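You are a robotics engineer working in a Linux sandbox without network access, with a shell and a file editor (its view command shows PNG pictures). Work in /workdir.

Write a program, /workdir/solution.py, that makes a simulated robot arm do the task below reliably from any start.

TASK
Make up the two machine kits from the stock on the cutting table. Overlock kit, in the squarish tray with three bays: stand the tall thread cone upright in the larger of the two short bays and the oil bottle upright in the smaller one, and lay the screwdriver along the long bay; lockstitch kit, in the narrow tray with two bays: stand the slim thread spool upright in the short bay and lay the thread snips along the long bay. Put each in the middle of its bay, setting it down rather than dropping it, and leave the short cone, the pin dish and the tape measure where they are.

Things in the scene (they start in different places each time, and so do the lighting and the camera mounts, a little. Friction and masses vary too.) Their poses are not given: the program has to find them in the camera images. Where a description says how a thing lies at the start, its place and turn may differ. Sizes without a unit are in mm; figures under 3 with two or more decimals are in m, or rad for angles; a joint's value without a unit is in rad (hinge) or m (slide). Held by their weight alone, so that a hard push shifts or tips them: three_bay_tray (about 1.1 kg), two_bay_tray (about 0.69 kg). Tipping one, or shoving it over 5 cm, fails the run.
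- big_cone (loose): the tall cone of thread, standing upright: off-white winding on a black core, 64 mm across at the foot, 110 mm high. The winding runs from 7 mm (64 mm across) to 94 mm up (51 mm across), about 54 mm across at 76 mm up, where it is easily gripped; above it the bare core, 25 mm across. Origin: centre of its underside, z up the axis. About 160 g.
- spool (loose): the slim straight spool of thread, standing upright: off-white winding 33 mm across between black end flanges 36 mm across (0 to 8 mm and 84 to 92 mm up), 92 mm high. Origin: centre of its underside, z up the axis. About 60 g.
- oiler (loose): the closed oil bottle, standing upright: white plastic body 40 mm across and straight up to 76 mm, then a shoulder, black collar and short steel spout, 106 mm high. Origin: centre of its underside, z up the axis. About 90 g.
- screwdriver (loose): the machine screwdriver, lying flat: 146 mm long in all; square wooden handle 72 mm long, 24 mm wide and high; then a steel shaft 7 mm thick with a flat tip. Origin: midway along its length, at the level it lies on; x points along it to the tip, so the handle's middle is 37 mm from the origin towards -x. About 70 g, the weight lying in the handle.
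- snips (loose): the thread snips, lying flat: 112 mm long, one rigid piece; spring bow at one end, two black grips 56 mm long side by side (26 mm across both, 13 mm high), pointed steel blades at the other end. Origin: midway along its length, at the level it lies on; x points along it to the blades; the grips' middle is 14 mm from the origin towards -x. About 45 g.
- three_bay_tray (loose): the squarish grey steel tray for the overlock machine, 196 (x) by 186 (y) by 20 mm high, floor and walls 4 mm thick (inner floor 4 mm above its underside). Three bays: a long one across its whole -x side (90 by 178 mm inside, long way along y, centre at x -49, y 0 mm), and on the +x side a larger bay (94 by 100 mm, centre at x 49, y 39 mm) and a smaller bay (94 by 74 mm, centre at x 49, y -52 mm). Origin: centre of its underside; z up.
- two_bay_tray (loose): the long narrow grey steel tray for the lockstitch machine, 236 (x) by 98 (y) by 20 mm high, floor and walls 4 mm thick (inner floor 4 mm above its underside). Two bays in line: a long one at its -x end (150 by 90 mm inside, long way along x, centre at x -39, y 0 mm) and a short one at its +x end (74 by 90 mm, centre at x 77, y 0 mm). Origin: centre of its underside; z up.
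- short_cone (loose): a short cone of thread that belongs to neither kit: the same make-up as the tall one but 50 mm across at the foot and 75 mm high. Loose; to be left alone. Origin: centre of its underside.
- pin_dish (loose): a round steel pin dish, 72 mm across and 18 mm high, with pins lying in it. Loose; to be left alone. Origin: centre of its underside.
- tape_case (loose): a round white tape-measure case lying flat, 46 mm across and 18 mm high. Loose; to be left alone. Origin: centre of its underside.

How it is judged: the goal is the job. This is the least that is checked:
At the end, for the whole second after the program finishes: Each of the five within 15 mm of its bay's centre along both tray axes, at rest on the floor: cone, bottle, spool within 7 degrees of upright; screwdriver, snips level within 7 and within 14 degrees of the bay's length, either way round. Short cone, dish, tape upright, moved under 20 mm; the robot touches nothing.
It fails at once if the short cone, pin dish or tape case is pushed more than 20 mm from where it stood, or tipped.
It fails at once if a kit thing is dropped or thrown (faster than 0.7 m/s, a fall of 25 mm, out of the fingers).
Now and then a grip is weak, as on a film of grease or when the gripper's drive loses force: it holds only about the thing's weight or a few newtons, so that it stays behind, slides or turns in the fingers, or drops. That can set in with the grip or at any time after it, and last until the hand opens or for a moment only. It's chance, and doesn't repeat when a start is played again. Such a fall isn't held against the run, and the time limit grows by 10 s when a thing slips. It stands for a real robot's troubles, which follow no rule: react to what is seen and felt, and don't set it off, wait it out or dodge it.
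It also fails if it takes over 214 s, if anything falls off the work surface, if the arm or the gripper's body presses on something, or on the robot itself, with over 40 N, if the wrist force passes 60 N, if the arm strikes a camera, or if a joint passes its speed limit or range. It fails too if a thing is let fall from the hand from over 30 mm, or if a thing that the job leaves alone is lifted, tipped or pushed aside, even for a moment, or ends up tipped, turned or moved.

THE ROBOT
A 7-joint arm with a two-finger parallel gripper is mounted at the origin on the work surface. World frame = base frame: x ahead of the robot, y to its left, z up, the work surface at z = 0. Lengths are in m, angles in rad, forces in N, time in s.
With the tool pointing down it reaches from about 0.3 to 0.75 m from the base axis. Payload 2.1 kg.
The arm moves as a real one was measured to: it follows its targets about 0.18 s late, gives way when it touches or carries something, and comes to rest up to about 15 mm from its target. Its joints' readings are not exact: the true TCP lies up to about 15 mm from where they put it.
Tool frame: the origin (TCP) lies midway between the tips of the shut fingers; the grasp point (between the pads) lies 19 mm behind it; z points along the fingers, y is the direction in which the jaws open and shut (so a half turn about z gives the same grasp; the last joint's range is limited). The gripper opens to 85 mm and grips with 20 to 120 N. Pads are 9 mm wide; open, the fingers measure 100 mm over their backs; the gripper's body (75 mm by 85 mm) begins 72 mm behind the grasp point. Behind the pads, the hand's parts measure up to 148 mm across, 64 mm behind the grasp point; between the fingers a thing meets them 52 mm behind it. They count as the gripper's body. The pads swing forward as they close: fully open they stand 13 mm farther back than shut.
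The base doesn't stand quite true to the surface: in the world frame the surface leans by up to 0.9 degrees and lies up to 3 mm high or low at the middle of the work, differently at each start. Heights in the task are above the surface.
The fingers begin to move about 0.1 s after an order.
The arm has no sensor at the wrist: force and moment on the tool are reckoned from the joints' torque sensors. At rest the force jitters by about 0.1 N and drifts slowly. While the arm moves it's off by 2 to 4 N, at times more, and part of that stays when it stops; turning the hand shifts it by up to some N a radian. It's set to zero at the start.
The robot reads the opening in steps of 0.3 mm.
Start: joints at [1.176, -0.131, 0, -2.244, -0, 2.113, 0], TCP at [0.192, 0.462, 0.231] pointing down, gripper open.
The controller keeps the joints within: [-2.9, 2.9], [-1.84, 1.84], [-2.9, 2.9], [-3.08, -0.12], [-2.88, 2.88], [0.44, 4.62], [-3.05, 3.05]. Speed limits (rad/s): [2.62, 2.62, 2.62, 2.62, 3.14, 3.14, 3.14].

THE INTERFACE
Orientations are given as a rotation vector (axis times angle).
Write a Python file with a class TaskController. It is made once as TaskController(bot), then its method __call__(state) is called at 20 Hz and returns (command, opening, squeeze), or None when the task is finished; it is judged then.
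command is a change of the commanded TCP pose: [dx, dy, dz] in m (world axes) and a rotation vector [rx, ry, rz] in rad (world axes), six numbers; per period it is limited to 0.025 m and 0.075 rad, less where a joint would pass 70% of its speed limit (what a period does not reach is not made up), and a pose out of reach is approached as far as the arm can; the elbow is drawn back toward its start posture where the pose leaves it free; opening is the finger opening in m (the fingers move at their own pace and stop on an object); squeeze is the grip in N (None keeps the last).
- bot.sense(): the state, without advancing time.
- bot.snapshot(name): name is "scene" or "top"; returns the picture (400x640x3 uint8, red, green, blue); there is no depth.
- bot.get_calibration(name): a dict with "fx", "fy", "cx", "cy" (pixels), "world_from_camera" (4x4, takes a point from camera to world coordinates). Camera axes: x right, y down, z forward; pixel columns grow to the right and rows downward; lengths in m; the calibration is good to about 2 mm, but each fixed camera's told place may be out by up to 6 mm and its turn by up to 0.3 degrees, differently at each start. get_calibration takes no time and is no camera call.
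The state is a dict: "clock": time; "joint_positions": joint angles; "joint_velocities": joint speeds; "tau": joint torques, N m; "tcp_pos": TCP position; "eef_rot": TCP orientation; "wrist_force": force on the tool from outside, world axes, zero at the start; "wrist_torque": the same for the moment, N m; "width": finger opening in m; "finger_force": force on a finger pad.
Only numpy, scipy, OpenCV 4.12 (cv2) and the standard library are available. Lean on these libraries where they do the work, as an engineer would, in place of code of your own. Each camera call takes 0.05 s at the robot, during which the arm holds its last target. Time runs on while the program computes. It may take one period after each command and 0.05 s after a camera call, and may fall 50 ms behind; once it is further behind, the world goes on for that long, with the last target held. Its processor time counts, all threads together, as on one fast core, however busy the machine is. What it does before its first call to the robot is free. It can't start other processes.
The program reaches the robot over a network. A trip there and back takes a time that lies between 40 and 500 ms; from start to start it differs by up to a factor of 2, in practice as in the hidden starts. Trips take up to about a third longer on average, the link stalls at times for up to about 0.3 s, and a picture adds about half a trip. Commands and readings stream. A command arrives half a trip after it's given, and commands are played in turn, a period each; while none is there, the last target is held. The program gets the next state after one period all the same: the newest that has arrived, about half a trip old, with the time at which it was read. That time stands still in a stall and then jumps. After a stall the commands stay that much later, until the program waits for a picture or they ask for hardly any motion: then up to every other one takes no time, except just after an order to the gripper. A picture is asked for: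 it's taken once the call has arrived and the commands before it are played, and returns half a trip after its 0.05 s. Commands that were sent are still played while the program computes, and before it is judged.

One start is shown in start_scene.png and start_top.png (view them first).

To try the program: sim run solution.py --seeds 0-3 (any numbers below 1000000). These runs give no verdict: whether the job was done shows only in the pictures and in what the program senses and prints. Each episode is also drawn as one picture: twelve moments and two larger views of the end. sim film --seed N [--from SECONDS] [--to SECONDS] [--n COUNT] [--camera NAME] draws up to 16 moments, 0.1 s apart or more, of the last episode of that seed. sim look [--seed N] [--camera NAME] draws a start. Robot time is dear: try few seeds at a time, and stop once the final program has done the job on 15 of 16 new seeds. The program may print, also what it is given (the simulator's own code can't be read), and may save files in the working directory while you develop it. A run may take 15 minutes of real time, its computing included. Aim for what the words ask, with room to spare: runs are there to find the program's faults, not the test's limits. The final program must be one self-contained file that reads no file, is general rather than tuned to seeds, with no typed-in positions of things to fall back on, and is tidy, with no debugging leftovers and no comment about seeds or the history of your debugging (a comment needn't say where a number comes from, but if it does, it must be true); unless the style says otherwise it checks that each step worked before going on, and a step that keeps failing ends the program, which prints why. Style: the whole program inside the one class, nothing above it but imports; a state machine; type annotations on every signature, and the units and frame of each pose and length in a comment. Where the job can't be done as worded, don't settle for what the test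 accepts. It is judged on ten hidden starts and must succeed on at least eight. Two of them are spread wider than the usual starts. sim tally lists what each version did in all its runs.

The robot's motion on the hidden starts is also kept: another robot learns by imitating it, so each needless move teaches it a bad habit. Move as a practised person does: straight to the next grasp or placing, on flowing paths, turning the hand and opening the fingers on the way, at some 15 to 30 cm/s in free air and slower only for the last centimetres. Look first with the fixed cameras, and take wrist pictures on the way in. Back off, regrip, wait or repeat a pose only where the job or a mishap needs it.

View /workdir/start_scene.png

View /workdir/start_top.png

```bash
cd /workdir; ls -la; sim --help; sim run --help; sim look --help; sim film --help; python3 -V; nproc; python3 -c "import scipy, numpy, cv2; print(scipy.__version__, numpy.__version__, cv2.__version__)"
```

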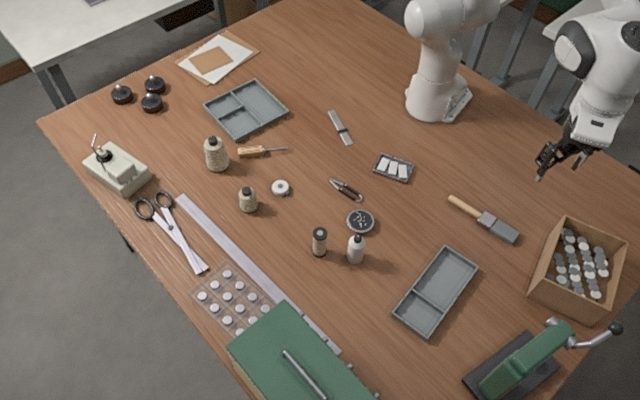

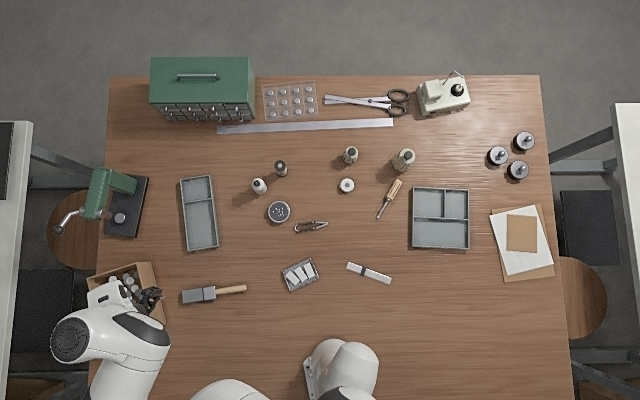

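```text
total 740
drwxr-xr-x  3 agent agent   4096 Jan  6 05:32 .
drwxr-xr-x 23 root  root    4096 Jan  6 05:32 ..
drwxr-xr-x  2 agent agent   4096 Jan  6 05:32 pics
-rw-r--r--  1 agent agent 378708 Jan  1  1970 start_scene.png
-rw-r--r--  1 agent agent 361566 Jan  1  1970 start_top.png
usage: sim [-h] {run,look,film,tally} ...

positional arguments:
  {run,look,film,tally}

options:
  -h, --help            show this help message and exit
usage: sim run [-h] [--seeds SEEDS] [--film] program

positional arguments:
  program

options:
  -h, --help     show this help message and exit
  --seeds SEEDS
  --film
usage: sim look [-h] [--seed SEED] [--camera CAMERA]

options:
  -h, --help       show this help message and exit
  --seed SEED
  --camera CAMERA
usage: sim film [-h] [--seed SEED] [--from START] [--to STOP] [--n N]
                [--camera CAMERA]

options:
  -h, --help       show this help message and exit
  --seed SEED
  --from START
  --to STOP
  --n N
  --camera CAMERA
Python 3.13.15
4
1.16.1 2.3.5 4.12.0
```

```bash
cd /workdir; mkdir -p data dev; cat > dev/probe.py <<'E'
import numpy as np, cv2, pickle, time, os
class TaskController:
    def __init__(self, bot):
        self.bot=bot
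        d={}
        for n in ("scene","top"):
            d[n]=bot.snapshot(n); d[n+"_cal"]=bot.get_calibration(n)
        d["state"]=bot.sense()
        print(d["state"], d["scene_cal"], d["top_cal"], os.getcwd())
        k=len([f for f in os.listdir("data") if f.endswith(".pkl")])
        pickle.dump(d,open("data/p_%d_%d.pkl"%(k,int(time.time()*1000)%100000),"wb"))
    def __call__(self,s):
        return None
E
time sim run dev/probe.py --seeds 0-1; ls data pics; time sim look --seed 2; ls pics; sim tally
```

```text
seed 0: ran (1.88 s)
  peaks (forces smoothed over 0.04 s; joint_speed as a share of its limit): {'wrist_N': 0.05, 'joint_speed': 0.0}
  printed:
    {'clock': 0.5083, 'joint_positions': array([ 1.17600066e+00, -1.32199566e-01,  1.74132798e-05, -2.24303740e+00,
           -1.16729492e-05,  2.11243029e+00,  2.23014886e-05]), 'joint_velocities': array([-5.19793197e-04, -7.97426788e-04, -7.92645393e-04,  1.76422283e-04,
            3.05998861e-06,  8.70925063e-04, -1.78282763e-04]), 'tau': array([ -0.07642825, -26.40110937,  -0.21548054,  22.97319953,
             0.67232392,   2.3884438 ,   0.12559701]), 'tcp_pos': array([0.19244771, 0.46188405, 0.23214925]), 'eef_rot': array([-2.61323914e+00, -1.74215269e+00, -2.09142415e-03]), 'wrist_force': array([-0.02537143, -0.15759768, -0.10422052]), 'wrist_torque': array([-0.02654626, -0.00210718,  0.00762504]), 'finger_force': 0.0, 'width': 0.085462} {'fx': 487.1436642119114, 'fy': 487.1436642119114, 'cx': 317.1967246602173, 'cy': 199.02038564977718, 'world_from_camera': array([[-0.71398577,  0.56847704, -0.4087275 ,  1.02696618],
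           [ 0.70002313,  0.59113955, -0.40065152,  0.57053567],
           [ 0.0138538 , -0.57217819, -0.82001231,  1.10239868],
           [ 0.        ,  0.        ,  0.        ,  1.        ]])} {'fx': 390.67936648634276, 'fy': 390.67936648634276, 'cx': 322.44642450571797, 'cy': 195.6683540587428, 'world_from_camera': array([[-0.00731557, -0.98769178,  0.15624155,  0.31610056],
           [-0.99995024,  0.00828537,  0.00555672,  0.02277528],
           [-0.00678285, -0.15619313, -0.98770324,  1.25942731],
           [ 0.        ,  0.        ,  0.        ,  1.        ]])} /workdir
seed 1: ran (1.96 s)
  peaks (forces smoothed over 0.04 s; joint_speed as a share of its limit): {'wrist_N': 0.08, 'joint_speed': 0.0}
  printed:
    {'clock': 0.5667, 'joint_positions': array([ 1.17599820e+00, -1.32200810e-01, -8.78285891e-06, -2.24302477e+00,
           -7.65439313e-06,  2.11242448e+00,  2.29690216e-06]), 'joint_velocities': array([ 0.00106257, -0.00128011, -0.00076094, -0.00011144,  0.00050843,
            0.00121735, -0.00071112]), 'tau': array([ -0.32994098, -25.99772486,  -0.50314088,  22.97347533,
             0.66394085,   2.33152287,   0.11429027]), 'tcp_pos': array([0.19246118, 0.46188251, 0.23215517]), 'eef_rot': array([-2.61323981e+00, -1.74213332e+00, -2.09597474e-03]), 'wrist_force': array([-0.01076341,  0.05759605, -0.01198851]), 'wrist_torque': array([ 0.00044741, -0.00428375,  0.01012711]), 'finger_force': 0.0, 'width': 0.085462} {'fx': 487.1436642119114, 'fy': 487.1436642119114, 'cx': 317.1967246602173, 'cy': 199.02038564977718, 'world_from_camera': array([[-0.69198659,  0.57969773, -0.43023843,  1.04297414],
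           [ 0.72179819,  0.56608807, -0.39818548,  0.55691707],
           [ 0.01272563, -0.58608433, -0.81015012,  1.05139028],
           [ 0.        ,  0.        ,  0.        ,  1.        ]])} {'fx': 390.67936648634276, 'fy': 390.67936648634276, 'cx': 322.44642450571797, 'cy': 195.6683540587428, 'world_from_camera': array([[-2.02960806e-02, -9.88305286e-01,  1.51131504e-01,
             3.13280423e-01],
           [-9.99791746e-01,  2.03847386e-02, -9.62797268e-04,
             4.45966863e-02],
           [-2.12923857e-03, -1.51119571e-01, -9.88513197e-01,
             1.28083790e+00],
           [ 0.00000000e+00,  0.00000000e+00,  0.00000000e+00,
             1.00000000e+00]])} /workdir
2 run
data:
p_0_60469.pkl
p_1_60492.pkl

pics:
picture: /workdir/pics/look_1.png
look_1.png
version 1, dev/probe.py: 2 runs, on seeds 0-1; peak wrist force 0 N, highest fall 0 mm, largest shift of a thing to be left alone 0 mm
The program as it stands hasn't run.

real	0m3.301s
user	0m0.012s
sys	0m0.020s

real	0m1.936s
user	0m0.027s
sys	0m0.000s
```

```bash
cd /workdir; python3 -c "
import cv2,pickle,glob
print(cv2.imread('pics/look_1.png').shape)
for i,f in enumerate(sorted(glob.glob('data/p*.pkl'))):
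    d=pickle.load(open(f,'rb'))
    a=cv2.resize(d['top'][80:320,130:530,::-1],None,fx=4,fy=4,interpolation=cv2.INTER_CUBIC)
    cv2.imwrite('pics/t%d.png'%i,a)
    a=cv2.resize(d['scene'][50:360,150:520,::-1],None,fx=4,fy=4,interpolation=cv2.INTER_CUBIC)
    cv2.imwrite('pics/s%d.png'%i,a)
"
```

View /workdir/pics/look_1.png

View /workdir/pics/t0.png

View /workdir/pics/s0.png

```text
(400, 640, 3)
```

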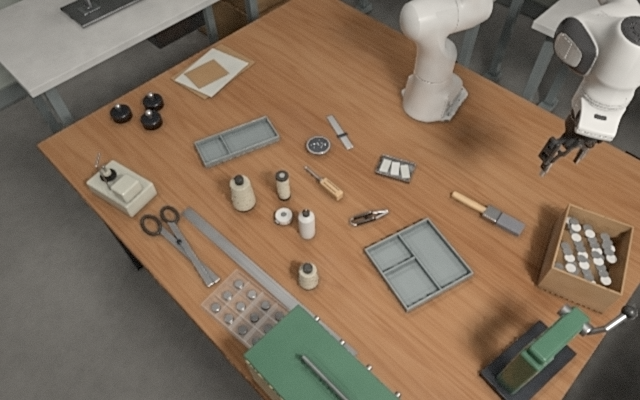

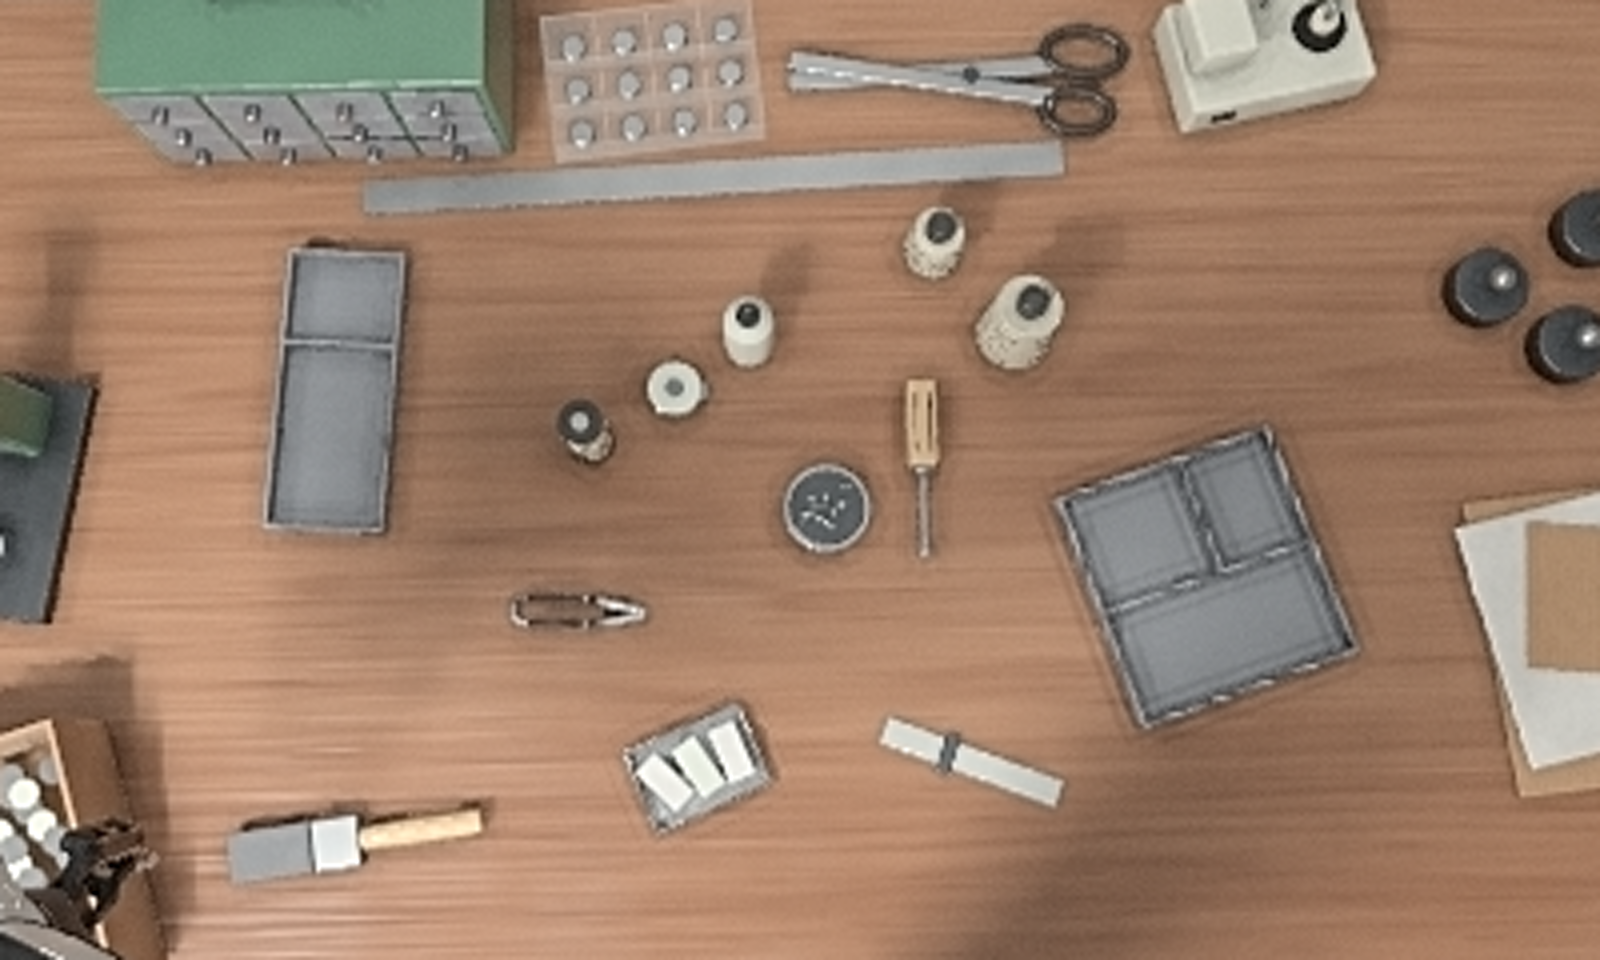

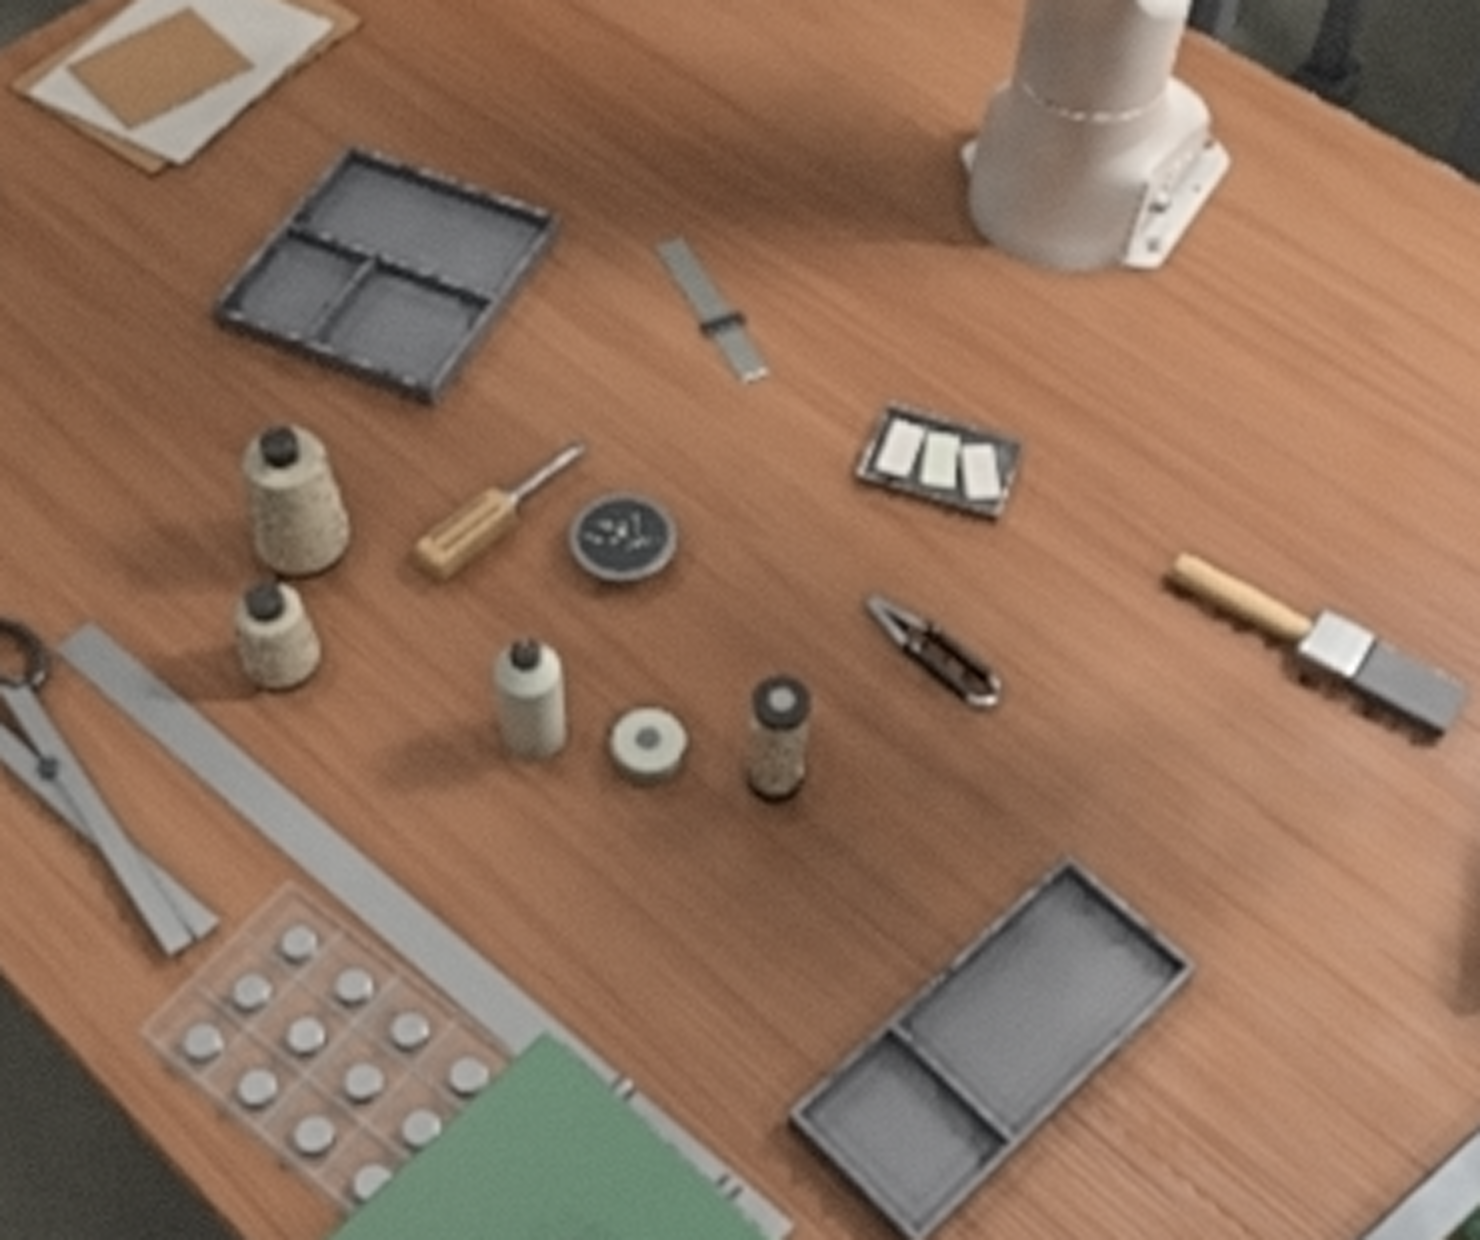

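```bash
cd /workdir; rm data/*.pkl; cat > dev/probe2.py <<'E'
import numpy as np, cv2, pickle, time, os
from scipy.spatial.transform import Rotation as R
class TaskController:
    def __init__(self, bot):
        self.bot=bot; self.shots=[]; self.log=[]
        self.g=self.run()
        self.cal={n:bot.get_calibration(n) for n in ("scene","top")}
        s=bot.sense(); self.p=s["tcp_pos"].copy(); self.r=R.from_rotvec(s["eef_rot"]); self.o=0.085
        self.s=s
    def shot(self):
        d={"s0":self.bot.sense()}
        for n in ("scene","top"):
            d[n]=self.bot.snapshot(n); d[n+"_s"]=self.bot.sense()
        print(d["s0"]["clock"],d["scene_s"]["clock"],d["top_s"]["clock"],np.round((d["top_s"]["tcp_pos"]-self.p)*1000,1), np.round(np.degrees((R.from_rotvec(d["top_s"]["eef_rot"])*self.r.inv()).as_rotvec()),2),d["top_s"]["wrist_force"].round(1),d["top_s"]["joint_positions"].round(2))
        self.shots.append(d)
    def go(self,p,yaw,o,T,hold=16):
        r=R.from_euler("z",yaw)*R.from_euler("x",np.pi)
        n=int(T*20); dp=np.array(p)-self.p; dr=(r*self.r.inv()).as_rotvec(); self.o=o
        u=np.linspace(0,1,n+1); s=10*u**3-15*u**4+6*u**5
        for k in np.diff(s):
            self.p=self.p+dp*k; self.r=R.from_rotvec(dr*k)*self.r
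            yield np.r_[dp*k,dr*k]
        for k in range(hold): yield np.zeros(6)
    def run(self):
        self.shot()
        for p,yaw,o,T in [((.5,.3,.16),.6,.085,2.5),((.5,.1,.16),.6,.085,1.5),((.5,.1,.16),-.2,.085,1.2),((.5,.1,.16),-1,.085,1.2),((.6,-.1,.16),-1,.06,1.5),((.45,-.1,.16),.6,.04,2),((.45,-.3,.16),0,.0,1.5),((.45,0,.16),1.4,.085,2.5)]:
            yield from self.go(p,yaw,o,T)
            self.shot()
    def __call__(self,s):
        self.s=s
        c=next(self.g,None)
        self.log.append((s,self.p.copy(),self.r.as_rotvec(),self.o))
        if c is None:
            pickle.dump(dict(shots=self.shots,log=self.log,cal=self.cal),open("data/m_%d.pkl"%(int(time.time()*1000)%10000000),"wb"))
            return None
        return c,self.o,40
E
time sim run dev/probe2.py --seeds 0-1; ls data pics
```

```text
seed 0: ran (26.88 s)
  peaks (forces smoothed over 0.04 s; joint_speed as a share of its limit): {'wrist_N': 1.07, 'joint_speed': 0.47}
  printed:
    0.0 0.2167 0.5083 [ 0.  0. -0.] [ 0. -0.  0.] [-0.  -0.2 -0.1] [ 1.18 -0.13  0.   -2.24 -0.    2.11  0.  ]
    3.8 4.1 4.4 [-5.5 -5.2  0.7] [-0.54 -0.22 -0.8 ] [ 2.8 -1.7 -1. ] [ 0.7   0.17 -0.16 -2.06  0.02  2.23 -0.06]
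    6.6917 6.9833 7.275 [ 3.8  4.2 -1.6] [ 0.21  0.92 -1.66] [ 3.5 -0.2 -1.4] [ 0.37  0.01 -0.17 -2.27  0.01  2.27 -0.38]
    9.2833 9.5833 9.8583 [ 4.2  1.8 -1.8] [0.3  0.94 0.69] [ 4.1 -5.9 -0.5] [ 0.28  0.01 -0.09 -2.27  0.01  2.27  0.38]
    11.8667 12.15 12.4583 [ 3.8  1.6 -2.1] [0.32 0.99 0.71] [  1.6 -10.4  -2.3] [ 0.24  0.01 -0.05 -2.27  0.01  2.27  1.17]
    14.75 15.05 15.3417 [-5.3 -0.1 -0. ] [-0.84 -0.37 -0.98] [  1.2 -11.2  -0.5] [-0.06  0.24 -0.11 -1.97  0.02  2.22  0.84]
    18.1333 18.4333 18.7167 [ 5.1  3.9 -1.3] [ 0.67  0.79 -1.57] [ 2.5 -2.8 -2.1] [-0.17 -0.12 -0.04 -2.44  0.01  2.3  -0.79]
    21.025 21.325 21.6083 [-3.8  2.5  0. ] [-0.53 -0.47  1.04] [ 5.1 -4.6 -1. ] [-0.46  0.05 -0.13 -2.22  0.01  2.29 -0.61]
    24.9167 25.2167 25.5083 [ 4.  -1.6 -1.6] [-0.75  0.97 -1.17] [-1.2 -1.3 -0.7] [-0.11 -0.16  0.11 -2.47  0.01  2.3  -1.38]
seed 1: ran (27.56 s)
  peaks (forces smoothed over 0.04 s; joint_speed as a share of its limit): {'wrist_N': 1.1, 'joint_speed': 0.47}
  printed:
    0.0 0.2333 0.5667 [0. 0. 0.] [ 0. -0. -0.] [-0.   0.1 -0. ] [ 1.18 -0.13 -0.   -2.24 -0.    2.11  0.  ]
    3.8667 4.2 4.5333 [-5.5 -5.2  0.7] [-0.54 -0.21 -0.8 ] [-2.5  1.  -0.7] [ 0.7   0.17 -0.16 -2.06  0.02  2.23 -0.06]
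    6.8333 7.1667 7.4917 [ 3.8  4.2 -1.6] [ 0.21  0.92 -1.66] [-2.7  1.  -0.3] [ 0.37  0.01 -0.17 -2.27  0.01  2.27 -0.38]
    9.4917 9.825 10.1583 [ 4.2  1.7 -1.8] [0.3  0.94 0.69] [-5.6  1.4  0.6] [ 0.28  0.01 -0.09 -2.27  0.01  2.27  0.38]
    12.1583 12.4917 12.825 [ 3.8  1.6 -2.1] [0.32 0.99 0.71] [-5.6  3.1 -0.2] [ 0.24  0.01 -0.05 -2.27  0.01  2.27  1.17]
    15.125 15.4583 15.7833 [-5.2 -0.1  0. ] [-0.84 -0.38 -0.98] [-7.6  4.4 -0.8] [-0.06  0.24 -0.11 -1.97  0.02  2.22  0.84]
    18.5833 18.9167 19.2417 [ 5.   3.9 -1.3] [ 0.67  0.79 -1.57] [-1.6 -0.   0.6] [-0.17 -0.12 -0.04 -2.44  0.01  2.3  -0.79]
    21.5417 21.8833 22.2083 [-3.8  2.5  0. ] [-0.53 -0.47  1.04] [-4.4  0.2 -0.2] [-0.46  0.05 -0.13 -2.22  0.01  2.29 -0.61]
    25.5083 25.8417 26.1667 [ 4.  -1.6 -1.6] [-0.75  0.97 -1.17] [2.1 0.8 0.1] [-0.11 -0.16  0.11 -2.47  0.01  2.3  -1.38]
seed 0 drawn, picture: /workdir/pics/film_4_0.png
seed 1 drawn, picture: /workdir/pics/film_4_1.png
2 run
data:
m_3627169.pkl
m_3627753.pkl

pics:
film_4_0.png
film_4_1.png
look_1.png
s0.png
s1.png
t0.png
t1.png

real	0m19.908s
user	0m0.021s
sys	0m0.008s
```

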